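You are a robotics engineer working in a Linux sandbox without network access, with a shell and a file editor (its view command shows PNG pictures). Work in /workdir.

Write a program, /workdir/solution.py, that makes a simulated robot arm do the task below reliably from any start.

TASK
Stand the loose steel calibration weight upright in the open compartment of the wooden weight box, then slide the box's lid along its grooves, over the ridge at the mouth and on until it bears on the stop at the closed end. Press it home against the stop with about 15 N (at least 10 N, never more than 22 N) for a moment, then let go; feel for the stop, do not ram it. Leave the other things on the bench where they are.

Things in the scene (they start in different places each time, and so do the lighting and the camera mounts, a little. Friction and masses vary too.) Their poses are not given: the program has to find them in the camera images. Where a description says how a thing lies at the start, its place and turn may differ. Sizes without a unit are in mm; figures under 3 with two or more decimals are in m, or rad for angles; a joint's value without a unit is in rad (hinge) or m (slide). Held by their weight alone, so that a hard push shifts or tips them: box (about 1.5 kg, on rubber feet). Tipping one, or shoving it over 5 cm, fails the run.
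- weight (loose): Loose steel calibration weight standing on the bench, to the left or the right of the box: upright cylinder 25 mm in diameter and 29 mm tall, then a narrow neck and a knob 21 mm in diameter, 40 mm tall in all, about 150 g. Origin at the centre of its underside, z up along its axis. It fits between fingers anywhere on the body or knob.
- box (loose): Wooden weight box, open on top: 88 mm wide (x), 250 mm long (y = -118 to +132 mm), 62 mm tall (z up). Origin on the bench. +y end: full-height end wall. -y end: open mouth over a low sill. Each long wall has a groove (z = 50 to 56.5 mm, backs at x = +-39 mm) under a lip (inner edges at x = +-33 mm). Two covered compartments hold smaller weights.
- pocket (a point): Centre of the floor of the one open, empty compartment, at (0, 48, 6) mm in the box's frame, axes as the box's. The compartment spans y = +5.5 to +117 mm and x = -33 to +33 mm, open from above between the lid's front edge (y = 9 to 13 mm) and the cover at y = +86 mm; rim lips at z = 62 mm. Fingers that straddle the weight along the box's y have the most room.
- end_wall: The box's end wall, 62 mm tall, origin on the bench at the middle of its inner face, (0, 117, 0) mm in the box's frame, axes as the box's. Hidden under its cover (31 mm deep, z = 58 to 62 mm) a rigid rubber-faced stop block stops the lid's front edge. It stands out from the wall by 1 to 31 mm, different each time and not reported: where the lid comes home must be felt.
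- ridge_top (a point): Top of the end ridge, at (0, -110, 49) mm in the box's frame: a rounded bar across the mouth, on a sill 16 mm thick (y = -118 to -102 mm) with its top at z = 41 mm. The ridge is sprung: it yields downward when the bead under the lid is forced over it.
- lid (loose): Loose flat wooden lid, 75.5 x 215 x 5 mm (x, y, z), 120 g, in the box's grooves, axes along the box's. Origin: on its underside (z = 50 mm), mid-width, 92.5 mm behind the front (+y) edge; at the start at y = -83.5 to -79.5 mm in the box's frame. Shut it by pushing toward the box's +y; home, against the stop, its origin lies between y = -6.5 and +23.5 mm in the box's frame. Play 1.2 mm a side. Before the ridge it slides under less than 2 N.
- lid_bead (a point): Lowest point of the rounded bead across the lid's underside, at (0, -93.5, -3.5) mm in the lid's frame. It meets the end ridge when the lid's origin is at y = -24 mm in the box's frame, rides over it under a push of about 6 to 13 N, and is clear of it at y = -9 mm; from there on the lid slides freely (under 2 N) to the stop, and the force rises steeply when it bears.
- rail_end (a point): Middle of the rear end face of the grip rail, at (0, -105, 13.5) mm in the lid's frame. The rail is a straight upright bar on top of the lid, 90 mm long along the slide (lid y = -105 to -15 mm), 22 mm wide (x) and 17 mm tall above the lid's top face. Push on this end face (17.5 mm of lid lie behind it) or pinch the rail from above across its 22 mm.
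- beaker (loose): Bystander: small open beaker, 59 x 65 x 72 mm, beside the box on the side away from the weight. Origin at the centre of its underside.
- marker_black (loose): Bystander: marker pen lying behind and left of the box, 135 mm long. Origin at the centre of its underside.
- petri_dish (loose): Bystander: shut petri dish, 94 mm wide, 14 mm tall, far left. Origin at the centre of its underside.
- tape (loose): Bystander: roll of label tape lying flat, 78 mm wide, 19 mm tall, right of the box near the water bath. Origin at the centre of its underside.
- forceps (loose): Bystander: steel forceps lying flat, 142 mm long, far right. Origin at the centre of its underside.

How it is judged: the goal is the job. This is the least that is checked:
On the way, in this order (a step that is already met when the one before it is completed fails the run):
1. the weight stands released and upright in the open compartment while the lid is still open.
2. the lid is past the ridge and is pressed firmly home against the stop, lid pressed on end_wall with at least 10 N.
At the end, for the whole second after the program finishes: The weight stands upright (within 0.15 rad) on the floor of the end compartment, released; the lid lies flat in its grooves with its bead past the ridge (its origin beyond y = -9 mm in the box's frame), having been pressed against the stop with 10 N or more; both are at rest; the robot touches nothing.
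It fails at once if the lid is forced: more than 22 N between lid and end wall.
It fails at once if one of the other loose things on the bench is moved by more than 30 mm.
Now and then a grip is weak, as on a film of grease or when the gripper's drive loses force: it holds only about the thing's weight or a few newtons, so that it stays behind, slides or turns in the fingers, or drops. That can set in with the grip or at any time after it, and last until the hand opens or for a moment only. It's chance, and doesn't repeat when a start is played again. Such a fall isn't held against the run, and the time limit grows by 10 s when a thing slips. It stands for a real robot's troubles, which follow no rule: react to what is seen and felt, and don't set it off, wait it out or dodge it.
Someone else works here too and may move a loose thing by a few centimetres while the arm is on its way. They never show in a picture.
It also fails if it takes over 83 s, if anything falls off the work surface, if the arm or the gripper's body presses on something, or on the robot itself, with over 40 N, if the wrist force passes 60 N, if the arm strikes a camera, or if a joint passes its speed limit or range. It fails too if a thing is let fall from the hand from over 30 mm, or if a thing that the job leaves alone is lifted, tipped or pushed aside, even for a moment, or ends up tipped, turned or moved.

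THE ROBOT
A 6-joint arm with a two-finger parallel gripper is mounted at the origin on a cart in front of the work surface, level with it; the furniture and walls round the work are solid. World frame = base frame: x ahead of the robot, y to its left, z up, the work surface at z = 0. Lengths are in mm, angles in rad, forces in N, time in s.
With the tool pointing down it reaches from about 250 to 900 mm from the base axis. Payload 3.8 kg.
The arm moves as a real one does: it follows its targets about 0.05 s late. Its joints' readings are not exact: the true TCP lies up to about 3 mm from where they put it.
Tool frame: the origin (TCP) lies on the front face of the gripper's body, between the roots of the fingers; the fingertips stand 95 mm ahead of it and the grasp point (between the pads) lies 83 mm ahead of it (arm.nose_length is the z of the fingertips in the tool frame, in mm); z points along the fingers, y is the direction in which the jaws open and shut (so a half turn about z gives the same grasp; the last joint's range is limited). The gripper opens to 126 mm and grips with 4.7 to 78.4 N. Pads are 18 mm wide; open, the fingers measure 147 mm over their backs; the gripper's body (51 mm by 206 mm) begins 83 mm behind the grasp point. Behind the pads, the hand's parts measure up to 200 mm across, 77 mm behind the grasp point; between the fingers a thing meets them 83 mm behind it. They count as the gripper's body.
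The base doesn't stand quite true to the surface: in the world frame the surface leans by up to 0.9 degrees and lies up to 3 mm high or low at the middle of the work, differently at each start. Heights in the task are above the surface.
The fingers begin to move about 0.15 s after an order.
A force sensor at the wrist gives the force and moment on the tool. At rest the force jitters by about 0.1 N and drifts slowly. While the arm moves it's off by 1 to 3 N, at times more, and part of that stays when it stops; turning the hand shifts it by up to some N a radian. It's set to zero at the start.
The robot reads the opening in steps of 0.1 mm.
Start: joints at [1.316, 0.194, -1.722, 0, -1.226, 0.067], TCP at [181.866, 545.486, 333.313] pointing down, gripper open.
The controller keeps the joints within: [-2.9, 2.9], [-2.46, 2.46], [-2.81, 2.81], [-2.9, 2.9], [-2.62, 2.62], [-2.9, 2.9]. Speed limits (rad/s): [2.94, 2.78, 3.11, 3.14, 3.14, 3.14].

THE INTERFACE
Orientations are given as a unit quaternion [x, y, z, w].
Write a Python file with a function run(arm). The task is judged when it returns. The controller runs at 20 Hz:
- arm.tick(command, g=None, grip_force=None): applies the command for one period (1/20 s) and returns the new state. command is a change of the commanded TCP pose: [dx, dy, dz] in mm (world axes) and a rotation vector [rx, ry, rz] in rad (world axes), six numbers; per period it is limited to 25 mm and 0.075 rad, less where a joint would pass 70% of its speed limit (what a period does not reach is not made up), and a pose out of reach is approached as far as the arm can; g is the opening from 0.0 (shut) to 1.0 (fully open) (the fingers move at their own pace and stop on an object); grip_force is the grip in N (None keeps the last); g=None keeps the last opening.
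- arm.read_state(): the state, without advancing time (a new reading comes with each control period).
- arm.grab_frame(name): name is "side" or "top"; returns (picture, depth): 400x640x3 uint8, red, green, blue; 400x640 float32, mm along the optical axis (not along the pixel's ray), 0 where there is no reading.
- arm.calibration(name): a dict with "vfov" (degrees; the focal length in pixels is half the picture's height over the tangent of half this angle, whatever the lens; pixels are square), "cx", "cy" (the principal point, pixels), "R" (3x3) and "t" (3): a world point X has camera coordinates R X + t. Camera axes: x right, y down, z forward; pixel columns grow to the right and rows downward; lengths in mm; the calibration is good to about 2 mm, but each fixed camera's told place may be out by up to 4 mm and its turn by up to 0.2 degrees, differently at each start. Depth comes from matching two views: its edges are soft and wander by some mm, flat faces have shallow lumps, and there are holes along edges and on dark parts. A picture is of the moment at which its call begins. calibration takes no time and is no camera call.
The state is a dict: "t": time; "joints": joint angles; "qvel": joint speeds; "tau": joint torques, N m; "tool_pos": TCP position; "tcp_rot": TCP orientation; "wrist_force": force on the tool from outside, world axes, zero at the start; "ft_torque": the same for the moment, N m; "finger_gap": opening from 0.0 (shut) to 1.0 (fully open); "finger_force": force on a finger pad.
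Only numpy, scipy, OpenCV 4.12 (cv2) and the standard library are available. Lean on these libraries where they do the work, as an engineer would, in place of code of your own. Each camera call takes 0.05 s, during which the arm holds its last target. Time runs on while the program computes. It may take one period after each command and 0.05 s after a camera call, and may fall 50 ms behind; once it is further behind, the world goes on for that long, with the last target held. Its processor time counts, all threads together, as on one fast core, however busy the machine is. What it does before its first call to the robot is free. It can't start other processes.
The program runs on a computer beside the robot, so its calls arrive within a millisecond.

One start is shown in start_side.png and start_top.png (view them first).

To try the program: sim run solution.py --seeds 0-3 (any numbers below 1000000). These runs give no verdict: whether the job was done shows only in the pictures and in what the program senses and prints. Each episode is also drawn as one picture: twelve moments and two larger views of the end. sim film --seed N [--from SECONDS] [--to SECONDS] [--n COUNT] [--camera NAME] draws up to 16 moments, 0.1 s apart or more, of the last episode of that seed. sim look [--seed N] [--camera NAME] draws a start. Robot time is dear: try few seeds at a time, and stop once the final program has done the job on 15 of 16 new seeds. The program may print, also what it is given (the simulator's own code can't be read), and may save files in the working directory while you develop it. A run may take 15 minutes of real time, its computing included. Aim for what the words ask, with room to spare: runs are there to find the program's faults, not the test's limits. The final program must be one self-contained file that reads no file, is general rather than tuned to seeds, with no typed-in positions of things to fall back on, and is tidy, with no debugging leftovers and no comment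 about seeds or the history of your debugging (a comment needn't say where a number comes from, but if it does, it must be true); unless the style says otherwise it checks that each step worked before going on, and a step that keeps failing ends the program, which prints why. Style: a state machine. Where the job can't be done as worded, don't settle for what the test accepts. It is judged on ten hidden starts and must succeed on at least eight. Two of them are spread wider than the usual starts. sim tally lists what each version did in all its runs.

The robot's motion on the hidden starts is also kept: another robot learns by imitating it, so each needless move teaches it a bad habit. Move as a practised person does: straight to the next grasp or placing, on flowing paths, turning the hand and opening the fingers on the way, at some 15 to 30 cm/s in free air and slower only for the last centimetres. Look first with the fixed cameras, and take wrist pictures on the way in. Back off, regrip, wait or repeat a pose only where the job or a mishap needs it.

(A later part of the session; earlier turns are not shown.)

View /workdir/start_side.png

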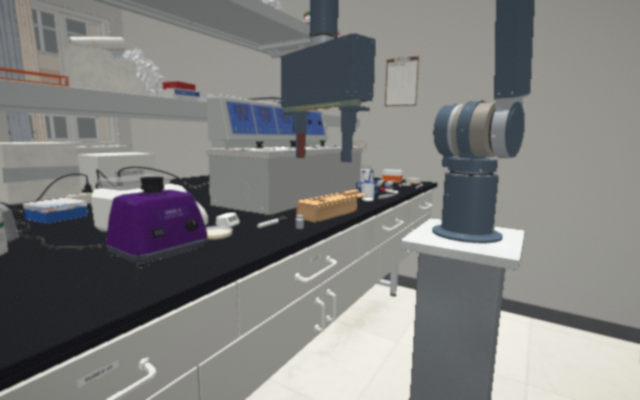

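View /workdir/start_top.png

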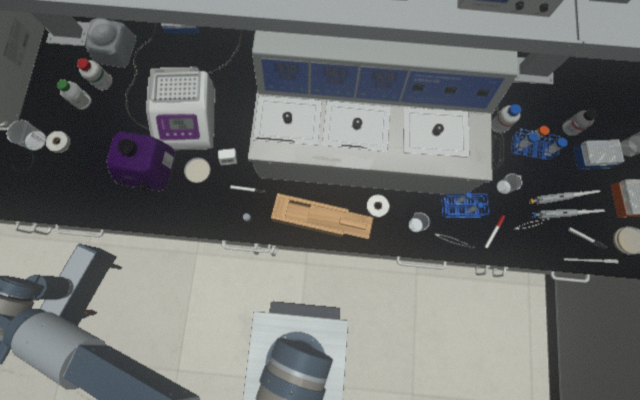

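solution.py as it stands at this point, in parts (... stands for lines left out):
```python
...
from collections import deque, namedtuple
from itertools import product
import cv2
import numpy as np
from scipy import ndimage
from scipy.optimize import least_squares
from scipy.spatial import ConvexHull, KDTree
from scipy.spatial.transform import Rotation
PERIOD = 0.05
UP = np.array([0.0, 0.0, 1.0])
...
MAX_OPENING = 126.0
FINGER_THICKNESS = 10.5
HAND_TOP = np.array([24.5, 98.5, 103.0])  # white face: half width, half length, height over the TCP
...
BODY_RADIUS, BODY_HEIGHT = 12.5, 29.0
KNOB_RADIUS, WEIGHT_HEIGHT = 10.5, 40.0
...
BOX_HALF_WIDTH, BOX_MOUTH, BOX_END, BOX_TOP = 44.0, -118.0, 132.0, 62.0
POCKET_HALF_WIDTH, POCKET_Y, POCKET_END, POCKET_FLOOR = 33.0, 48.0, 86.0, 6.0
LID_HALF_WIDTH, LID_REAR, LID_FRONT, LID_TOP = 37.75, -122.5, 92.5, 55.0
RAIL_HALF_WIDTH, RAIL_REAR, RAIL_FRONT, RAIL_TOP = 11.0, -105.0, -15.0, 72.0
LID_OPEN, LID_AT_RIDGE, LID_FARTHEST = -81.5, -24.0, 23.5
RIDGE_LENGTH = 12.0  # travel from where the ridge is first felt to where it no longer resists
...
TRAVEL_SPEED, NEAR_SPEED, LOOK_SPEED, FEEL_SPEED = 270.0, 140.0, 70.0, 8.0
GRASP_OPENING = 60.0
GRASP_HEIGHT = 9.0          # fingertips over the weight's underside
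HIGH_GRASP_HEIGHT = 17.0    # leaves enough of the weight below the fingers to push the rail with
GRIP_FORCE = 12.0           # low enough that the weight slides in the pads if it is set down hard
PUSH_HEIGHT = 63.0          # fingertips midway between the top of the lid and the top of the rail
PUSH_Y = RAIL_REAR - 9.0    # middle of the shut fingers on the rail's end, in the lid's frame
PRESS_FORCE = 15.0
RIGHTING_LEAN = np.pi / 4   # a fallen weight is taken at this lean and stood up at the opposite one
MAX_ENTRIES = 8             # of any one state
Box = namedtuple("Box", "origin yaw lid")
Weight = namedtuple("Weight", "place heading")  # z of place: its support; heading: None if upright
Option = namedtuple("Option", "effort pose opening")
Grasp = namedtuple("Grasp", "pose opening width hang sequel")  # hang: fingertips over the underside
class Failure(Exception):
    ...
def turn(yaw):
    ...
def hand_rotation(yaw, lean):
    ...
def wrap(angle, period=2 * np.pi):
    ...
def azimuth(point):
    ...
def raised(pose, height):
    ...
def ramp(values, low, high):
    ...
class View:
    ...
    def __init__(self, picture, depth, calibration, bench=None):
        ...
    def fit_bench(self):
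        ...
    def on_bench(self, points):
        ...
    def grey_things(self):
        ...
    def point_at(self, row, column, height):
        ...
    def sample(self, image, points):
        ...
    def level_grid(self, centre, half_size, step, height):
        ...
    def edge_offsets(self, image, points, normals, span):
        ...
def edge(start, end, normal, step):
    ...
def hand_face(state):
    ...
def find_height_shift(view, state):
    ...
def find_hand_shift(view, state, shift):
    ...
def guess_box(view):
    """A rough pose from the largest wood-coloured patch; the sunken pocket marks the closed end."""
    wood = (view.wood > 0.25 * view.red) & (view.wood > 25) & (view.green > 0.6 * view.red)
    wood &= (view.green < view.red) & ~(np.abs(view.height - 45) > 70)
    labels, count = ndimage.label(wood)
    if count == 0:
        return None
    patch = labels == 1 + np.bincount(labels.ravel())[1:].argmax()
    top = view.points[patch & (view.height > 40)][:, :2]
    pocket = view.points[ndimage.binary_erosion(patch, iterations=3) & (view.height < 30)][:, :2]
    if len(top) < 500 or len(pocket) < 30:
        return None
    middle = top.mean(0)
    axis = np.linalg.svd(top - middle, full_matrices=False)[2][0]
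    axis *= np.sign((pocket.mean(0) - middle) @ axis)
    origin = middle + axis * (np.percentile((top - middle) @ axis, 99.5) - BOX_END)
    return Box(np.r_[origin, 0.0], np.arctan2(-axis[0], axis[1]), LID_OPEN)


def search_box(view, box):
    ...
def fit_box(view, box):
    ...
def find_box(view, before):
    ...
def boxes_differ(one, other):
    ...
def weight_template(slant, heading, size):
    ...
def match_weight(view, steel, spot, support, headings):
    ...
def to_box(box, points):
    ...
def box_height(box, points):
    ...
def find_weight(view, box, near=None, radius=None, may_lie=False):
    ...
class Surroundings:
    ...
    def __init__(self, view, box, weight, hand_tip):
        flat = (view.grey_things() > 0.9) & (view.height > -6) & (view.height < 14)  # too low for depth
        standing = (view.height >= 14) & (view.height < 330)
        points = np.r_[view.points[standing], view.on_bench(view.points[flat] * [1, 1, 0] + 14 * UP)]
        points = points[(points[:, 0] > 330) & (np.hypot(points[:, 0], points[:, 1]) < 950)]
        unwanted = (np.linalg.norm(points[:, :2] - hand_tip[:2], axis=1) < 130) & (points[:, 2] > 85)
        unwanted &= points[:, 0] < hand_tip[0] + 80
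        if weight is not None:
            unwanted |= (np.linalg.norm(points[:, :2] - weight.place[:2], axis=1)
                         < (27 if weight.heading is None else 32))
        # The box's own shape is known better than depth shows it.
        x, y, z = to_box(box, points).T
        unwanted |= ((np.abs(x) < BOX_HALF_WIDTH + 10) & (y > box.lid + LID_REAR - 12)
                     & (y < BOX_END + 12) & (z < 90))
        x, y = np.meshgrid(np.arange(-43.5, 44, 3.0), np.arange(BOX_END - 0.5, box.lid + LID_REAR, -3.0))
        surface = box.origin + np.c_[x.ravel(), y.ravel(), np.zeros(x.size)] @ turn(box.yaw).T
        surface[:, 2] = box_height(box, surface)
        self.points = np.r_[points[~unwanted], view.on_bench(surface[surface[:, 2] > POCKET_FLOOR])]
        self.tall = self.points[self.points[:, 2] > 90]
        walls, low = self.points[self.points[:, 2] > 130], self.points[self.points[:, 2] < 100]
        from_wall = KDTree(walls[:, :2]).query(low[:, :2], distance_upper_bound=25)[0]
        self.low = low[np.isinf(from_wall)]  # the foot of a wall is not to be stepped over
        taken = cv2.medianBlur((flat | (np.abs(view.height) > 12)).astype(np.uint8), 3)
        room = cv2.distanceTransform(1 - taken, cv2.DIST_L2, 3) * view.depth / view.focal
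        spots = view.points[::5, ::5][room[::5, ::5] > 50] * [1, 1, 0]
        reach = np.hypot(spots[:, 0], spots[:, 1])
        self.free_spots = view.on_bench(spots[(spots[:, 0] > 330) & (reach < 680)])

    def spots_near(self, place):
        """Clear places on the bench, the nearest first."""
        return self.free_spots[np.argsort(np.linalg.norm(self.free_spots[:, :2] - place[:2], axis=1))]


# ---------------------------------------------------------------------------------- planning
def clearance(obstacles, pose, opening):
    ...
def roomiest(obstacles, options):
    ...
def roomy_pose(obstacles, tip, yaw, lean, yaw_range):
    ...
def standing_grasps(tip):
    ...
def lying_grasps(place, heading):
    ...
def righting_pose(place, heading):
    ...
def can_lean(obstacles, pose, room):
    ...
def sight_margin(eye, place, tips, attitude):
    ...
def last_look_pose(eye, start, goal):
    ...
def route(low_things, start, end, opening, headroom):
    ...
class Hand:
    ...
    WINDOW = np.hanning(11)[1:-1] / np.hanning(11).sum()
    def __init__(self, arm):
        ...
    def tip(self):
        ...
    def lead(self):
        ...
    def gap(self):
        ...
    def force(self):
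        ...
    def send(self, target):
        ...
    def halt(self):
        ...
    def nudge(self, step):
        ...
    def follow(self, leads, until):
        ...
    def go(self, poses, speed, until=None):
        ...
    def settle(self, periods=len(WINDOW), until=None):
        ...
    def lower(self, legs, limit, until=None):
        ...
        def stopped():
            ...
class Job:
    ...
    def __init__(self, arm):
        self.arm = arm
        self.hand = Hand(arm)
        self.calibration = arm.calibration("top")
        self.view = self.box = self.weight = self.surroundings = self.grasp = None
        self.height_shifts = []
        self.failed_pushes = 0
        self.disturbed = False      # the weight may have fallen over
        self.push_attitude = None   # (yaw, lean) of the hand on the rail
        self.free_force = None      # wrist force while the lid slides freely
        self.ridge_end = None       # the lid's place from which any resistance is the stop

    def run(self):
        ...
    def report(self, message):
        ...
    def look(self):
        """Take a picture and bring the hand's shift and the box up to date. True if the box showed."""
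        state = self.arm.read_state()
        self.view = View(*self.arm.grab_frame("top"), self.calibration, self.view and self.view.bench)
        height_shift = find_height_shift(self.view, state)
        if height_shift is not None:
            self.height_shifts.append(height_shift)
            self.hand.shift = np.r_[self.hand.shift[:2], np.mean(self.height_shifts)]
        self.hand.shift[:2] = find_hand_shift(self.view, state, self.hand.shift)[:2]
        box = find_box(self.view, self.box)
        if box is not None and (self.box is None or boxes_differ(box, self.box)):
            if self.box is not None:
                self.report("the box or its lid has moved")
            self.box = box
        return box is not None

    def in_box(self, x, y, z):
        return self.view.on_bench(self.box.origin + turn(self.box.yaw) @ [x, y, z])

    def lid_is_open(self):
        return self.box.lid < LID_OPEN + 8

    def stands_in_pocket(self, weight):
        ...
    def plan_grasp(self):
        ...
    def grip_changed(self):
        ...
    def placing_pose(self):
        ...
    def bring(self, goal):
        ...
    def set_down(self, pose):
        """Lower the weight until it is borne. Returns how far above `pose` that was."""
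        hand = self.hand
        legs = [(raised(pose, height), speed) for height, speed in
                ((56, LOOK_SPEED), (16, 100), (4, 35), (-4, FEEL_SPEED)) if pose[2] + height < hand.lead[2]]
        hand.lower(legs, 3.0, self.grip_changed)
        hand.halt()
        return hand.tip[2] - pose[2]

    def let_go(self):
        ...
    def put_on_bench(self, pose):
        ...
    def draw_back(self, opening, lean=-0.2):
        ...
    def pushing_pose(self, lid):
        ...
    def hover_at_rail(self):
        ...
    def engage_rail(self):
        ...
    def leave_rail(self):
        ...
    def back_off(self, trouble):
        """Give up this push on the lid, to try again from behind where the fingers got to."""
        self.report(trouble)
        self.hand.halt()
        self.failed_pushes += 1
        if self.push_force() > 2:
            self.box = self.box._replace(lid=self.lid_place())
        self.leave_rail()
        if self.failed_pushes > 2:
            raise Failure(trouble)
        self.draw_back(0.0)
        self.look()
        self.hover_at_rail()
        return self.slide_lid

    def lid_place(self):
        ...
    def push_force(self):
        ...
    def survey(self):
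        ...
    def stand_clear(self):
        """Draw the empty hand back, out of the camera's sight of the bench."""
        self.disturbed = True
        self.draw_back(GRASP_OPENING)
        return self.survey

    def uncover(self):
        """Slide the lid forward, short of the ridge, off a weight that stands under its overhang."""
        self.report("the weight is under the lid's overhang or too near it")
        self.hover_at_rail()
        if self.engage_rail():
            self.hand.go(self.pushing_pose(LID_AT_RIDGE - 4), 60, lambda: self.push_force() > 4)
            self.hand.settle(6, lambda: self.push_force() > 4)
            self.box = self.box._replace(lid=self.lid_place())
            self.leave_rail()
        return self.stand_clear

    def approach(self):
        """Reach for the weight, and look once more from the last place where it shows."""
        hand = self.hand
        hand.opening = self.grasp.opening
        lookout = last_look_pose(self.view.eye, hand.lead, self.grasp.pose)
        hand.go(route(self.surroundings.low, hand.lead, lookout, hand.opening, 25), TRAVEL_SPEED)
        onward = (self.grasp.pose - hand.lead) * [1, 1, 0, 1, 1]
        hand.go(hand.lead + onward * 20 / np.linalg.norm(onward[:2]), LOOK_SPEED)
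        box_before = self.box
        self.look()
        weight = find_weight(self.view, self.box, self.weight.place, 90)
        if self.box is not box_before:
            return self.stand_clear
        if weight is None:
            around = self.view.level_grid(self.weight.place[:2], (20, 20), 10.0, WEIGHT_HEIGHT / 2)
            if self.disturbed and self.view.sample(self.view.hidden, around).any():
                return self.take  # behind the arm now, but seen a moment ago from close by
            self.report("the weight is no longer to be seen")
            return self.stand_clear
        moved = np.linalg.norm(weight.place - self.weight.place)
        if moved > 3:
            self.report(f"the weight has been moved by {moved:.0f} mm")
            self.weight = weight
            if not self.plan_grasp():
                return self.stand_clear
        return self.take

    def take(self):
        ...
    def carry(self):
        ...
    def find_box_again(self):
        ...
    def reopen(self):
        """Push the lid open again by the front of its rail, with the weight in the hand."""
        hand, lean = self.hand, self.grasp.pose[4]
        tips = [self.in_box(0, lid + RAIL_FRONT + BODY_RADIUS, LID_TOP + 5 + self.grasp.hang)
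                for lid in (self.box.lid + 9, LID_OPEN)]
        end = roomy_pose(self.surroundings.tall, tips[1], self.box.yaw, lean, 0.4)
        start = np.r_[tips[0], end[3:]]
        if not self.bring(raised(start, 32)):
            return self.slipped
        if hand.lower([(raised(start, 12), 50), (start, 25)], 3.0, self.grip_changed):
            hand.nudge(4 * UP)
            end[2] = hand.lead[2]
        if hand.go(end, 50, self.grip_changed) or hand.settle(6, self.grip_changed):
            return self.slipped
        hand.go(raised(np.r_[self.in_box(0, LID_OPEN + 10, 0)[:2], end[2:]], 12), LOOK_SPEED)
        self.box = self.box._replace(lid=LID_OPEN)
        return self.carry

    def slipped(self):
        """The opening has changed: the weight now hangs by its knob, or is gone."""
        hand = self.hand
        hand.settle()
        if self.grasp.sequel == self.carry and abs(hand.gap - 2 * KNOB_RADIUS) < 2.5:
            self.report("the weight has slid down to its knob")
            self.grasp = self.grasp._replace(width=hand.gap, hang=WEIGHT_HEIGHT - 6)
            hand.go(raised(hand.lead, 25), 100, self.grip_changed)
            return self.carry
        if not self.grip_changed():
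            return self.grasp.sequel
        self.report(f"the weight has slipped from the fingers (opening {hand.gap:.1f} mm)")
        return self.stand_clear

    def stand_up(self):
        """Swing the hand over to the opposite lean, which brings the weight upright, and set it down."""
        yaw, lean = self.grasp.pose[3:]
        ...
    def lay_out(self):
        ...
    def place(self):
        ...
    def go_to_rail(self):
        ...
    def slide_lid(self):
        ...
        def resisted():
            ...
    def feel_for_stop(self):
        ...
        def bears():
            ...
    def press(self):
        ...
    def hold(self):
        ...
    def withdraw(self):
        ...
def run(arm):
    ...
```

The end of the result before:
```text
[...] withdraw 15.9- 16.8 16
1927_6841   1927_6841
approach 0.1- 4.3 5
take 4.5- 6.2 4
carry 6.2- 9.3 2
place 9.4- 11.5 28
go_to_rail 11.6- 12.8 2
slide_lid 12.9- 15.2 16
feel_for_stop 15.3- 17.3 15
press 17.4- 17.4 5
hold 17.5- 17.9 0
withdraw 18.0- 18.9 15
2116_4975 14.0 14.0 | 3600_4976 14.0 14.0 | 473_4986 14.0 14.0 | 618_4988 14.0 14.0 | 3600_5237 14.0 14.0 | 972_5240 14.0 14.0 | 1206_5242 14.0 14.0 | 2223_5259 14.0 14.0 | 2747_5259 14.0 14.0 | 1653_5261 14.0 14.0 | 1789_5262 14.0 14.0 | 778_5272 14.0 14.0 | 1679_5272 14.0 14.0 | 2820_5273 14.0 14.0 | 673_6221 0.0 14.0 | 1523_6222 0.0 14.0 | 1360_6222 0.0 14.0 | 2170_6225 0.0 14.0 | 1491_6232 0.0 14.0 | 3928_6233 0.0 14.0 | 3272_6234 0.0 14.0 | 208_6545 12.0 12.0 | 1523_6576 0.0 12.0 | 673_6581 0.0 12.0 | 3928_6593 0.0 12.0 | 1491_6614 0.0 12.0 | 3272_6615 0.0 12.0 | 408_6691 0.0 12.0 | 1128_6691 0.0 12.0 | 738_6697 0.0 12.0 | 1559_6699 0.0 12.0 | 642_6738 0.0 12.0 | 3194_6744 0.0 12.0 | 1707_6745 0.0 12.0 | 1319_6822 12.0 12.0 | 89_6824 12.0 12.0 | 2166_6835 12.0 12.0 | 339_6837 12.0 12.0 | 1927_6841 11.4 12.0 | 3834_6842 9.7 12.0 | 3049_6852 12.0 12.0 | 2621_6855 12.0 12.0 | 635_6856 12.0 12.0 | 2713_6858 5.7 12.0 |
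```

```bash
cd /workdir; python3 - <<'E'
s=open('solution.py').read()
def rep(a,b,n=1):
    global s
    assert s.count(a)==n,(a,s.count(a))
    s=s.replace(a,b)
def between(a,b,new):
    global s
    i=s.index(a);j=s.index(b,i)
    s=s[:i]+new+s[j:]
between("        x, y = np.meshgrid(np.arange(-43.5","        taken = cv2.medianBlur",'''        self.others = points[~unwanted]
        self.tall = self.others[self.others[:, 2] > 90]
        walls, low = self.others[self.others[:, 2] > 130], self.others[self.others[:, 2] < 100]
        from_wall = KDTree(walls[:, :2]).query(low[:, :2], distance_upper_bound=25)[0]
        self.low_others = low[np.isinf(from_wall)]  # the foot of a wall is not to be stepped over
        self.points = self.low = None
        self.put_box(view, box)
''')
rep('''    def spots_near(''','''    def put_box(self, view, box):
        x, y = np.meshgrid(np.arange(-43.5, 44, 3.0), np.arange(BOX_END - 0.5, box.lid + LID_REAR, -3.0))
        surface = box.origin + np.c_[x.ravel(), y.ravel(), np.zeros(x.size)] @ turn(box.yaw).T
        surface[:, 2] = box_height(box, surface)
        surface = view.on_bench(surface[surface[:, 2] > POCKET_FLOOR])
        self.points, self.low = np.r_[self.others, surface], np.r_[self.low_others, surface]

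    def spots_near(''')
between("        if box is not None and (self.box is None","        return box is not None",'''        if self.box is None:
            self.box = box
        elif box is not None and boxes_differ(box, self.box):
            self.report("the box or its lid is not where it was")
            self.update_box(box)
''')
rep('''    def in_box(self''','''    def update_box(self, box):
        self.box = box
        if self.surroundings is not None:
            self.surroundings.put_box(self.view, box)

    def in_box(self''')
rep("self.box = self.box._replace(lid=self.lid_place())","self.update_box(self.box._replace(lid=self.lid_place()))",2)
rep("self.box = self.box._replace(lid=LID_OPEN)","self.update_box(self.box._replace(lid=LID_OPEN))")
between("        weight = find_weight(self.view, self.box, self.weight.place, 90)","    def take(",'''        weight = find_weight(self.view, self.box, self.weight.place, 90, may_lie=self.disturbed)
        if weight is None:
            around = self.view.level_grid(self.weight.place[:2], (20, 20), 10.0, WEIGHT_HEIGHT / 2)
            if self.just_seen and self.view.sample(self.view.hidden, around).any():
                return self.take
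            self.report("the weight is no longer to be seen")
            return self.stand_clear
        moved = np.linalg.norm(weight.place - self.weight.place)
        if moved > 3:
            self.report(f"the weight is {moved:.0f} mm from where it was")
        if moved > 3 or self.disturbed or self.box is not box_before:
            self.weight = weight
            if not self.plan_grasp():
                return self.stand_clear
        return self.take

''')
rep('''        self.disturbed = True
        self.draw_back''','''        self.disturbed = self.just_seen = True
        self.draw_back''')
rep('''        self.push_attitude = None ''','''        self.just_seen = False      # the weight was surveyed a moment ago, with the hand close by
        self.push_attitude = None ''')
rep('''(opening {hand.gap:.1f} mm)")
        return self.stand_clear
''','''(opening {hand.gap:.1f} mm)")
        if self.weight.heading is None and np.linalg.norm(hand.tip[:2] - self.weight.place[:2]) < 50:
            self.disturbed, self.just_seen = True, False
            return self.approach  # it has stayed behind, so a short step back will show it
        return self.stand_clear
''')
rep("(-4, FEEL_SPEED)) if","(-4, 6)) if")
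open('solution.py','w').write(s)
E
cat > t10.py <<'E'
import pickle,glob,numpy as np,solution as S,cv2
rng=np.random.default_rng(0);bad=0;n=0;E=[]
files=sorted(glob.glob('logs/d_*_6[5-9]*'))
for fn in files:
    d=pickle.load(open(fn,'rb'));tag,s,im,dep=d['fr'][0];v=S.View(im,dep,d['cal']);b0=S.find_box(v,None);w0=S.find_weight(v,b0);h0=S.find_hand_shift(v,s,np.zeros(3))
    for i in range(8):
        g=rng.uniform(.65,1.3)*rng.uniform(.9,1.1,3);v=S.View(np.clip(im*g,0,255).astype('u1'),dep,d['cal']);b=S.find_box(v,None);w=b and S.find_weight(v,b);n+=1
        if b is None or (w is None)!=(w0 is None):bad+=1;print(fn,g.round(2),b is None,w)
        elif w:E.append([np.linalg.norm(b.origin-b0.origin),np.linalg.norm(w.place-w0.place),np.linalg.norm(S.find_hand_shift(v,s,np.zeros(3))-h0)])
print(bad,n,np.max(E,0),np.percentile(E,90,axis=0))
om=S.match_weight
d=pickle.load(open(files[0],'rb'));tag,s,im,dep=d['fr'][0];v=S.View(im,dep,d['cal']);b0=S.find_box(v,None);w0=S.find_weight(v,b0)
P=v.on_bench(w0.place+[0,0,20])@v.rotation.T+v.offset;uv=P[:2]/P[2]*v.focal+v.centre
for gap in(2,5,10,15,20):
  for a in(0,1.57):
    m=im.copy();c=uv+(39+15+gap)/3.4*np.array([np.cos(a),-np.sin(a)]);cv2.circle(m,tuple(int(x*16) for x in c),int(39/3.4*16),(220,220,215),-1,cv2.LINE_AA,4)
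    sc=[]
    S.match_weight=lambda *a:(sc.append(om(*a)[0]),om(*a))[1]
    w=S.find_weight(S.View(m,dep,d['cal']),b0,w0.place,20);print(gap,a,np.round(sc,2),w and (w.place-w0.place).round(1))
E
python3 t10.py
```

```text
logs/d_1927_6841.pkl [0.91 1.09 1.  ] True None
1 184 [0.2703016  1.41421356 0.09007381] [0.1080298  1.         0.01675304]
2 0 [0.65] None
2 1.57 [0.69] None
5 0 [0.73] None
5 1.57 [0.78] None
10 0 [0.89] [0.3 1.5 0. ]
10 1.57 [0.92] [-2.6 -0.9  0. ]
15 0 [0.98] [-0.7  0.5  0. ]
15 1.57 [0.98] [-0.6  0.1  0. ]
20 0 [0.98] [-0.7 -0.5  0. ]
20 1.57 [0.98] [-0.6  0.1  0. ]
```

```bash
cd /workdir; sed -i 's/    wood &= (view.green < view.red) & ~(np.abs/    wood \&= ~(np.abs/' solution.py; python3 t10.py | head -2; awk 'length>112{print FILENAME": "FNR" "length}' solution.py; wc -l solution.py; sed -n '/^class Hand/,$p' solution.py
```

```text
0 184 [0.24469492 1.41421356 0.09007381] [0.10678478 1.         0.01672335]
2 0 [0.65] None
solution.py: 792 120
1104 solution.py
class Hand:
    """Moves the fingertips. Poses are (x, y, z, yaw, lean) in the camera's world.

    A lead point runs along straight legs; the target is its weighted mean over the last half
    second, which rounds the corners and lets a new leg join the last without a stop.
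    """

    WINDOW = np.hanning(11)[1:-1] / np.hanning(11).sum()

    def __init__(self, arm):
        self.arm = arm
        self.state = arm.read_state()
        self.shift = np.zeros(3)
        self.opening, self.grip = MAX_OPENING * self.state["finger_gap"], GRIP_FORCE
        self.position, self.rotation = self.state["tool_pos"], Rotation.from_quat(self.state["tcp_rot"])
        x_axis = self.rotation.as_matrix()[:, 0]
        self.target = np.r_[self.tip, np.arctan2(x_axis[1], x_axis[0]), 0.0]
        self.trail = deque([self.target] * len(self.WINDOW), maxlen=len(self.WINDOW))

    @property
    def tip(self):
        along = Rotation.from_quat(self.state["tcp_rot"]).apply(UP)
        return self.state["tool_pos"] + self.arm.nose_length * along + self.shift

    @property
    def lead(self):
        return self.trail[-1] + np.r_[self.shift, 0, 0]

    @property
    def gap(self):
        return MAX_OPENING * self.state["finger_gap"]

    @property
    def force(self):
        return self.state["wrist_force"]

    def send(self, target):
        rotation = hand_rotation(*target[3:])
        position = target[:3] - self.arm.nose_length * rotation.apply(UP)
        command = np.r_[position - self.position, (rotation * self.rotation.inv()).as_rotvec()]
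        self.target, self.position, self.rotation = target, position, rotation
        self.state = self.arm.tick(command, self.opening / MAX_OPENING, self.grip)

    def halt(self):
        self.trail.extend([self.target] * len(self.WINDOW))

    def nudge(self, step):
        """One unsmoothed step."""
        self.send(self.target + np.r_[step, 0, 0])
        self.halt()

    def follow(self, leads, until):
        for lead in leads:
            self.trail.append(lead)
            self.send(self.WINDOW @ np.array(self.trail))
            if until is not None and until():
                return True
        return False

    def go(self, poses, speed, until=None):
        """Lead through the poses. Returns True, still under way, as soon as `until` holds."""
        path = np.vstack([self.trail[-1], np.atleast_2d(poses) - np.r_[self.shift, 0, 0]])
        legs = np.abs(np.diff(path, axis=0))
        durations = np.maximum(np.linalg.norm(legs[:, :3], axis=1) / speed, legs[:, 3] / 1.1 + legs[:, 4] / 0.7)
        times = np.r_[0, np.cumsum(durations + 1e-6)]
        moments = np.linspace(0, times[-1], max(1, round(times[-1] / PERIOD)) + 1)[1:]
        return self.follow(np.column_stack([np.interp(moments, times, p) for p in path.T]), until)

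    def settle(self, periods=len(WINDOW), until=None):
        return self.follow([self.trail[-1]] * periods, until)

    def lower(self, legs, limit, until=None):
        """Go down by (pose, speed) legs; stop dead and return True if something resists."""
        free = self.force[2]

        def stopped():
            return self.force[2] - free > limit or (until is not None and until())

        if any(self.go(pose, speed, stopped) for pose, speed in legs) or self.settle(4, stopped):
            self.halt()
            return True
        return False


# ---------------------------------------------------------------------------------- the job

class Job:
    """The state machine: each state is a method that returns the next state, or None at the end.

    Usual course: survey, approach, take, carry, place, go_to_rail, slide_lid, feel_for_stop, press,
    hold, withdraw. A weight under the lid's overhang adds uncover and reopen. After a mishap the hand
    stands clear and the survey decides afresh; a fallen weight goes through stand_up, and before
    that through lay_out if it lies awkwardly.
    """

    def __init__(self, arm):
        self.arm = arm
        self.hand = Hand(arm)
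        self.calibration = arm.calibration("top")
        self.view = self.box = self.weight = self.surroundings = self.grasp = None
        self.height_shifts = []
        self.failed_pushes = 0
        self.disturbed = False      # the weight may have fallen over
        self.just_seen = False      # the weight was surveyed a moment ago, with the hand close by
        self.push_attitude = None   # (yaw, lean) of the hand on the rail
        self.free_force = None      # wrist force while the lid slides freely
        self.ridge_end = None       # the lid's place from which any resistance is the stop

    def run(self):
        entries = {}
        state = self.survey
        while state is not None:
            entries[state] = entries.get(state, 0) + 1
            if entries[state] > MAX_ENTRIES:
                raise Failure(f"'{state.__name__}' was tried {MAX_ENTRIES} times without success")
            state = state()

    def report(self, message):
        print(f"{self.hand.state['t']:5.1f} s  {message}")

    # ---- helpers

    def look(self):
        """Take a picture and bring the hand's shift and the box up to date. True if the box showed."""
        state = self.arm.read_state()
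        self.view = View(*self.arm.grab_frame("top"), self.calibration, self.view and self.view.bench)
        height_shift = find_height_shift(self.view, state)
        if height_shift is not None:
            self.height_shifts.append(height_shift)
            self.hand.shift = np.r_[self.hand.shift[:2], np.mean(self.height_shifts)]
        self.hand.shift[:2] = find_hand_shift(self.view, state, self.hand.shift)[:2]
        box = find_box(self.view, self.box)
        if self.box is None:
            self.box = box
        elif box is not None and boxes_differ(box, self.box):
            self.report("the box or its lid is not where it was")
            self.update_box(box)
        return box is not None

    def update_box(self, box):
        self.box = box
        if self.surroundings is not None:
            self.surroundings.put_box(self.view, box)

    def in_box(self, x, y, z):
        return self.view.on_bench(self.box.origin + turn(self.box.yaw) @ [x, y, z])

    def lid_is_open(self):
        return self.box.lid < LID_OPEN + 8

    def stands_in_pocket(self, weight):
        return weight is not None and weight.heading is None and weight.place[2] == POCKET_FLOOR

    def plan_grasp(self):
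        """Choose how to take the weight as it now stands or lies. False if there is no room to."""
        points = self.surroundings.points
        place, heading = self.view.on_bench(self.weight.place), self.weight.heading
        if heading is None:
            hang = GRASP_HEIGHT if self.lid_is_open() else HIGH_GRASP_HEIGHT
            option, room = roomiest(points, standing_grasps(place + hang * UP))
            self.grasp = Grasp(option.pose, option.opening, 2 * BODY_RADIUS, hang, self.carry)
        elif can_lean(points, righting_pose(place, heading), 10):
            self.grasp = Grasp(righting_pose(place, heading), 50.0, 2 * BODY_RADIUS, 13.0, self.stand_up)
            return True
        else:
            grasps = lying_grasps(place, heading)
            option, room = roomiest(points, [option for option, _ in grasps])
            width = next(width for other, width in grasps if other is option)
            self.grasp = Grasp(option.pose, option.opening, width, option.pose[2] - place[2], self.lay_out)
        return room > 1.0

    def grip_changed(self):
        return not -2.2 < self.hand.gap - self.grasp.width < 2.5

    def placing_pose(self):
        """The hand's pose with the weight standing in the pocket."""
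        lean = self.grasp.pose[4]
        tip = self.in_box(-25 * np.tan(lean), POCKET_Y, POCKET_FLOOR + self.grasp.hang)
        return roomy_pose(self.surroundings.tall, tip, self.box.yaw, lean, 0.2)

    def bring(self, goal):
        """Lift the weight and take it to `goal`, no higher than it must. False if the grip changes."""
        hand = self.hand
        lifted = hand.lead
        lifted[2] = max(lifted[2], self.grasp.pose[2] + 40)
        path = route(self.surroundings.low, lifted, goal, GRASP_OPENING, self.grasp.hang + 24)
        return not (hand.go(path[0], 120, self.grip_changed)
                    or hand.go(path[1:], TRAVEL_SPEED, self.grip_changed))

    def set_down(self, pose):
        """Lower the weight until it is borne. Returns how far above `pose` that was."""
        hand = self.hand
        legs = [(raised(pose, height), speed) for height, speed in
                ((56, LOOK_SPEED), (16, 100), (4, 35), (-4, 6)) if pose[2] + height < hand.lead[2]]
        hand.lower(legs, 3.0, self.grip_changed)
        hand.halt()
        return hand.tip[2] - pose[2]

    def let_go(self):
        hand = self.hand
        hand.opening = self.grasp.width + 10
        hand.nudge(0.3 * UP)
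        hand.settle(12, lambda: hand.gap > hand.opening - 4)
        hand.go(raised(hand.lead, 12), LOOK_SPEED)

    def put_on_bench(self, pose):
        """Set the weight down at a clear place, to be taken again."""
        if not self.bring(raised(pose, 50)):
            return self.slipped
        self.set_down(pose)
        self.let_go()
        return self.stand_clear

    def draw_back(self, opening, lean=-0.2):
        hand = self.hand
        above = hand.lead
        above[2] = max(above[2], 125.0)
        hand.go(above, NEAR_SPEED)
        hand.opening = opening
        hand.go([290.0, above[1], 135.0, 0.0, lean], TRAVEL_SPEED)
        hand.settle()

    def pushing_pose(self, lid):
        """The hand's pose with the shut fingers against the rail, for a given place of the lid."""
        return np.r_[self.in_box(0, lid + PUSH_Y, PUSH_HEIGHT), self.push_attitude]

    def hover_at_rail(self):
        """Bring the shut fingers over the lid's rear and look from there."""
        hand = self.hand
        tip = self.in_box(0, self.box.lid + PUSH_Y - 8, PUSH_HEIGHT)
        self.push_attitude = roomy_pose(self.surroundings.tall, tip, self.box.yaw, 0.0, 0.4)[3:]
        hand.opening, hand.grip = 0.0, 40.0
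        over = raised(self.pushing_pose(self.box.lid - 8), 32)
        hand.go(route(self.surroundings.low, hand.lead, over, 0.0, 20), TRAVEL_SPEED)
        hand.go(raised(over, -13), 40)
        box_before = self.box
        self.look()
        if self.box is not box_before:
            hand.go(raised(self.pushing_pose(self.box.lid - 8), 24), NEAR_SPEED)
            hand.settle(3)

    def engage_rail(self):
        """Lower the fingers behind the rail. False if they come down on something."""
        if self.hand.lower([(self.pushing_pose(self.box.lid - 8), 45), (self.pushing_pose(self.box.lid - 2), 40)], 5.0):
            self.report("the fingers came down on something behind the rail")
            self.hand.nudge(3 * UP)
            return False
        self.free_force = self.hand.force
        return True

    def leave_rail(self):
        back = self.pushing_pose(self.lid_place() - 7)
        self.hand.go(back, 35)
        self.hand.go(raised(back, 45), NEAR_SPEED)

    def back_off(self, trouble):
        """Give up this push on the lid, to try again from behind where the fingers got to."""
        self.report(trouble)
        self.hand.halt()
        self.failed_pushes += 1
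        if self.push_force() > 2:
            self.update_box(self.box._replace(lid=self.lid_place()))
        self.leave_rail()
        if self.failed_pushes > 2:
            raise Failure(trouble)
        self.draw_back(0.0)
        self.look()
        self.hover_at_rail()
        return self.slide_lid

    def lid_place(self):
        """The lid's place while the fingers bear on the rail."""
        return to_box(self.box, self.hand.tip)[1] - PUSH_Y

    def push_force(self):
        return (self.free_force - self.hand.force) @ turn(self.box.yaw)[:, 1]

    # ---- states

    def survey(self):
        """Find the box and the weight with the arm out of the way, and decide what is next."""
        for _ in range(3):
            box_seen = self.look()
            self.weight = find_weight(self.view, self.box, may_lie=self.disturbed) if box_seen else None
            if self.weight is not None:
                break
        if not box_seen:
            raise Failure("the box cannot be made out")
        self.surroundings = Surroundings(self.view, self.box, self.weight, self.hand.tip)
        if self.stands_in_pocket(self.weight):
            return self.go_to_rail
        if self.weight is not None and self.plan_grasp():
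            return self.approach if self.weight.heading is None else self.take
        if self.lid_is_open() and (self.weight is None or to_box(self.box, self.weight.place)[1] < BOX_MOUTH):
            return self.uncover
        raise Failure("the weight is nowhere to be seen" if self.weight is None
                      else "the fingers have no room round the weight")

    def stand_clear(self):
        """Draw the empty hand back, out of the camera's sight of the bench."""
        self.disturbed = self.just_seen = True
        self.draw_back(GRASP_OPENING)
        return self.survey

    def uncover(self):
        """Slide the lid forward, short of the ridge, off a weight that stands under its overhang."""
        self.report("the weight is under the lid's overhang or too near it")
        self.hover_at_rail()
        if self.engage_rail():
            self.hand.go(self.pushing_pose(LID_AT_RIDGE - 4), 60, lambda: self.push_force() > 4)
            self.hand.settle(6, lambda: self.push_force() > 4)
            self.update_box(self.box._replace(lid=self.lid_place()))
            self.leave_rail()
        return self.stand_clear

    def approach(self):
        """Reach for the weight, and look once more from the last place where it shows."""
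        hand = self.hand
        hand.opening = self.grasp.opening
        lookout = last_look_pose(self.view.eye, hand.lead, self.grasp.pose)
        hand.go(route(self.surroundings.low, hand.lead, lookout, hand.opening, 25), TRAVEL_SPEED)
        onward = (self.grasp.pose - hand.lead) * [1, 1, 0, 1, 1]
        hand.go(hand.lead + onward * 20 / np.linalg.norm(onward[:2]), LOOK_SPEED)
        box_before = self.box
        self.look()
        weight = find_weight(self.view, self.box, self.weight.place, 90, may_lie=self.disturbed)
        if weight is None:
            around = self.view.level_grid(self.weight.place[:2], (20, 20), 10.0, WEIGHT_HEIGHT / 2)
            if self.just_seen and self.view.sample(self.view.hidden, around).any():
                return self.take
            self.report("the weight is no longer to be seen")
            return self.stand_clear
        moved = np.linalg.norm(weight.place - self.weight.place)
        if moved > 3:
            self.report(f"the weight is {moved:.0f} mm from where it was")
        if moved > 3 or self.disturbed or self.box is not box_before:
            self.weight = weight
            if not self.plan_grasp():
                return self.stand_clear
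        return self.take

    def take(self):
        """Come down round the weight and shut the fingers on it."""
        hand, pose = self.hand, self.grasp.pose
        hand.opening, hand.grip = self.grasp.opening, GRIP_FORCE
        hand.go(route(self.surroundings.low, hand.lead, raised(pose, 50), hand.opening, 18), NEAR_SPEED)
        # Round a fallen weight there is little room, and the fingers go nearly to its support.
        fast, slow = (100, 50) if self.weight.heading is None else (30, 12)
        if hand.lower([(raised(pose, 12), fast), (pose, slow)], 6.0):
            self.report("the fingers came down on something")
            hand.nudge(3 * UP)
            return self.stand_clear
        hand.opening = 0.0
        hand.settle(5)
        self.look()
        hand.settle(14, lambda: hand.state["finger_force"] > 0.8 * GRIP_FORCE or hand.gap < 15)
        hand.settle(1)
        if self.grip_changed():
            self.report(f"the fingers shut to {hand.gap:.1f} mm, not to the weight's width")
            hand.opening = self.grasp.opening
            hand.settle()
            return self.stand_clear
        return self.grasp.sequel

    def carry(self):
        """Take the weight over the pocket, and make sure from there where the box is."""
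        if not self.lid_is_open():
            return self.reopen
        hand, rim = self.hand, BOX_TOP - POCKET_FLOOR
        over = raised(self.placing_pose(), rim + 24)
        if not self.bring(over) or hand.go(raised(over, -12), 40, self.grip_changed):
            return self.slipped
        box_before = self.box
        if not self.look():
            self.report("the box does not show from over the pocket")
            return self.find_box_again
        if self.box is not box_before:
            hand.go(raised(self.placing_pose(), rim + 18), NEAR_SPEED)
            hand.settle(3)
        return self.place

    def find_box_again(self):
        """Look at the box from further back, with the weight still in the hand."""
        self.draw_back(0.0, self.grasp.pose[4])
        if not any(self.look() for _ in range(3)):
            raise Failure("the box cannot be made out")
        self.surroundings = Surroundings(self.view, self.box, None, self.hand.tip)
        if not self.lid_is_open():
            return self.reopen
        return self.place if self.bring(raised(self.placing_pose(), BOX_TOP + 18)) else self.slipped

    def reopen(self):
        """Push the lid open again by the front of its rail, with the weight in the hand."""
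        hand, lean = self.hand, self.grasp.pose[4]
        tips = [self.in_box(0, lid + RAIL_FRONT + BODY_RADIUS, LID_TOP + 5 + self.grasp.hang)
                for lid in (self.box.lid + 9, LID_OPEN)]
        end = roomy_pose(self.surroundings.tall, tips[1], self.box.yaw, lean, 0.4)
        start = np.r_[tips[0], end[3:]]
        if not self.bring(raised(start, 32)):
            return self.slipped
        if hand.lower([(raised(start, 12), 50), (start, 25)], 3.0, self.grip_changed):
            hand.nudge(4 * UP)
            end[2] = hand.lead[2]
        if hand.go(end, 50, self.grip_changed) or hand.settle(6, self.grip_changed):
            return self.slipped
        hand.go(raised(np.r_[self.in_box(0, LID_OPEN + 10, 0)[:2], end[2:]], 12), LOOK_SPEED)
        self.update_box(self.box._replace(lid=LID_OPEN))
        return self.carry

    def slipped(self):
        """The opening has changed: the weight now hangs by its knob, or is gone."""
        hand = self.hand
        hand.settle()
        if self.grasp.sequel == self.carry and abs(hand.gap - 2 * KNOB_RADIUS) < 2.5:
            self.report("the weight has slid down to its knob")
            self.grasp = self.grasp._replace(width=hand.gap, hang=WEIGHT_HEIGHT - 6)
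            hand.go(raised(hand.lead, 25), 100, self.grip_changed)
            return self.carry
        if not self.grip_changed():
            return self.grasp.sequel
        self.report(f"the weight has slipped from the fingers (opening {hand.gap:.1f} mm)")
        if self.weight.heading is None and np.linalg.norm(hand.tip[:2] - self.weight.place[:2]) < 50:
            self.disturbed, self.just_seen = True, False
            return self.approach  # it has stayed behind, so a short step back will show it
        return self.stand_clear

    def stand_up(self):
        """Swing the hand over to the opposite lean, which brings the weight upright, and set it down."""
        yaw, lean = self.grasp.pose[3:]
        for spot, skew in product(self.surroundings.spots_near(self.grasp.pose), (0.0, -0.33, 0.33)):
            change = wrap(azimuth(spot) + np.pi / 2 + skew - yaw, np.pi)
            pose = np.r_[spot + self.grasp.hang * UP, yaw + change, -lean]
            if abs(pose[3] - azimuth(spot)) < 1.7 and can_lean(self.surroundings.points, pose, 10):
                return self.put_on_bench(pose)
        raise Failure("there is no room on the bench to stand the weight up")

    def lay_out(self):
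        """Lay a fallen weight where, and the way round that, the leaning hand can take it."""
        points, yaw = self.surroundings.points, self.grasp.pose[3]
        spots = self.surroundings.spots_near(self.grasp.pose)
        for room, spot, skew in product((28, 16), spots, (0.0, -0.2, 0.2)):
            change = wrap(azimuth(spot) + np.pi / 2 + skew - self.weight.heading, np.pi)
            pose = np.r_[spot + self.grasp.hang * UP, yaw + change, 0.0]
            if (abs(pose[3] - azimuth(spot)) < 2.5 and clearance(points, pose, GRASP_OPENING) > 14
                    and can_lean(points, righting_pose(spot, self.weight.heading + change), room)):
                return self.put_on_bench(pose)
        raise Failure("there is no room on the bench to lay the weight out")

    def place(self):
        """Lower the weight until the pocket's floor takes it, and let go."""
        hand, pose = self.hand, self.placing_pose()
        height = self.set_down(pose)
        if self.grip_changed():
            return self.slipped
        if height > 30:
            self.report("the weight met the rim")
            hand.nudge(2 * UP)
            return self.find_box_again
        self.report(f"weight set down, {height:+.1f} mm from the expected height")
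        self.let_go()
        hand.go(raised(pose, RAIL_TOP + 20 - self.grasp.hang), NEAR_SPEED)
        return self.go_to_rail

    def go_to_rail(self):
        """Go to the lid's rear, and check from there that the weight stands in the pocket."""
        self.hover_at_rail()
        weight = find_weight(self.view, self.box, self.in_box(0, POCKET_Y, 0), 55, may_lie=True)
        if not self.stands_in_pocket(weight) and not self.stands_in_pocket(self.weight):
            self.report("the weight does not show upright in the pocket")
            return self.stand_clear
        return self.slide_lid

    def slide_lid(self):
        """Push the rail's end until the bead has gone over the ridge."""
        hand = self.hand
        if not self.engage_rail():
            return self.stand_clear
        readings = []

        def resisted():
            readings.append(hand.force)
            return self.push_force() > 4

        met = (hand.go(self.pushing_pose(max(LID_AT_RIDGE - 6, self.box.lid)), 70, resisted)
               or hand.go(self.pushing_pose(LID_AT_RIDGE + 14), 20, resisted))
        if not met or self.lid_place() < LID_AT_RIDGE - 8:
            return self.back_off("the ridge was not felt where it should be")
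        self.free_force = np.median(readings[-12:][:10], axis=0)
        self.ridge_end = self.lid_place() + RIDGE_LENGTH
        if hand.go(self.pushing_pose(self.ridge_end - 4), 20, lambda: self.push_force() > 19):
            return self.back_off("the lid jams on the ridge")
        return self.feel_for_stop

    def feel_for_stop(self):
        """Creep on until the force rises."""
        hand = self.hand

        def bears():
            return self.push_force() > (1.5 if self.lid_place() > self.ridge_end else 16.0)

        met = hand.go(self.pushing_pose(LID_FARTHEST + 12), FEEL_SPEED, bears)
        hand.halt()
        if met and self.lid_place() > self.ridge_end:
            return self.press
        return self.back_off("the lid jams on the ridge" if met else "the stop was not felt")

    def press(self):
        """Run on into the stop in shrinking steps.

        The joints stick once they stop and then break free with a jump in force, so the force is
        reached in one go, and one that is near enough is left as it is.
        """
        hand = self.hand
        forward = turn(self.box.yaw)[:, 1]
        start, before, step = self.lid_place(), 0.0, FEEL_SPEED * PERIOD
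        for count in range(80):
            force = self.push_force()
            rise, before = max(force - before, 0.0), force
            if force < 1.0 and count > 2:
                return self.feel_for_stop
            if force > PRESS_FORCE - 1.5 or (force > PRESS_FORCE - 2.7 and step < 0.1):
                return self.hold
            if self.lid_place() > start + 8:
                raise Failure(f"the box gives way at {force:.1f} N")
            coming = force + 0.35 * rise  # the arm has not yet caught up with its target
            stuck = force > 8 and rise < 1.0
            step = 0.07 if stuck else np.clip((PRESS_FORCE - coming) / 12, 0.0, FEEL_SPEED * PERIOD)
            hand.nudge(step * forward)
        raise Failure(f"the force on the stop would not build up (last {force:.1f} N)")

    def hold(self):
        """Keep the force on for a moment, and check that it stays."""
        hand = self.hand
        hand.settle(1)
        hand.nudge(-0.2 * turn(self.box.yaw)[:, 1])  # too little to move the joints; forestalls a jump
        forces = []
        for _ in range(8):
            hand.settle(1)
            forces.append(self.push_force())
        if min(forces) < PRESS_FORCE - 3.5:
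            return self.press
        self.report(f"lid pressed home at y = {self.lid_place():.1f} mm with {np.mean(forces):.1f} N")
        return self.withdraw

    def withdraw(self):
        self.leave_rail()
        self.hand.settle()
        self.report("done")
        return None


def run(arm):
    try:
        Job(arm).run()
    except Failure as failure:
        print(f"Stopped: {failure}")
```

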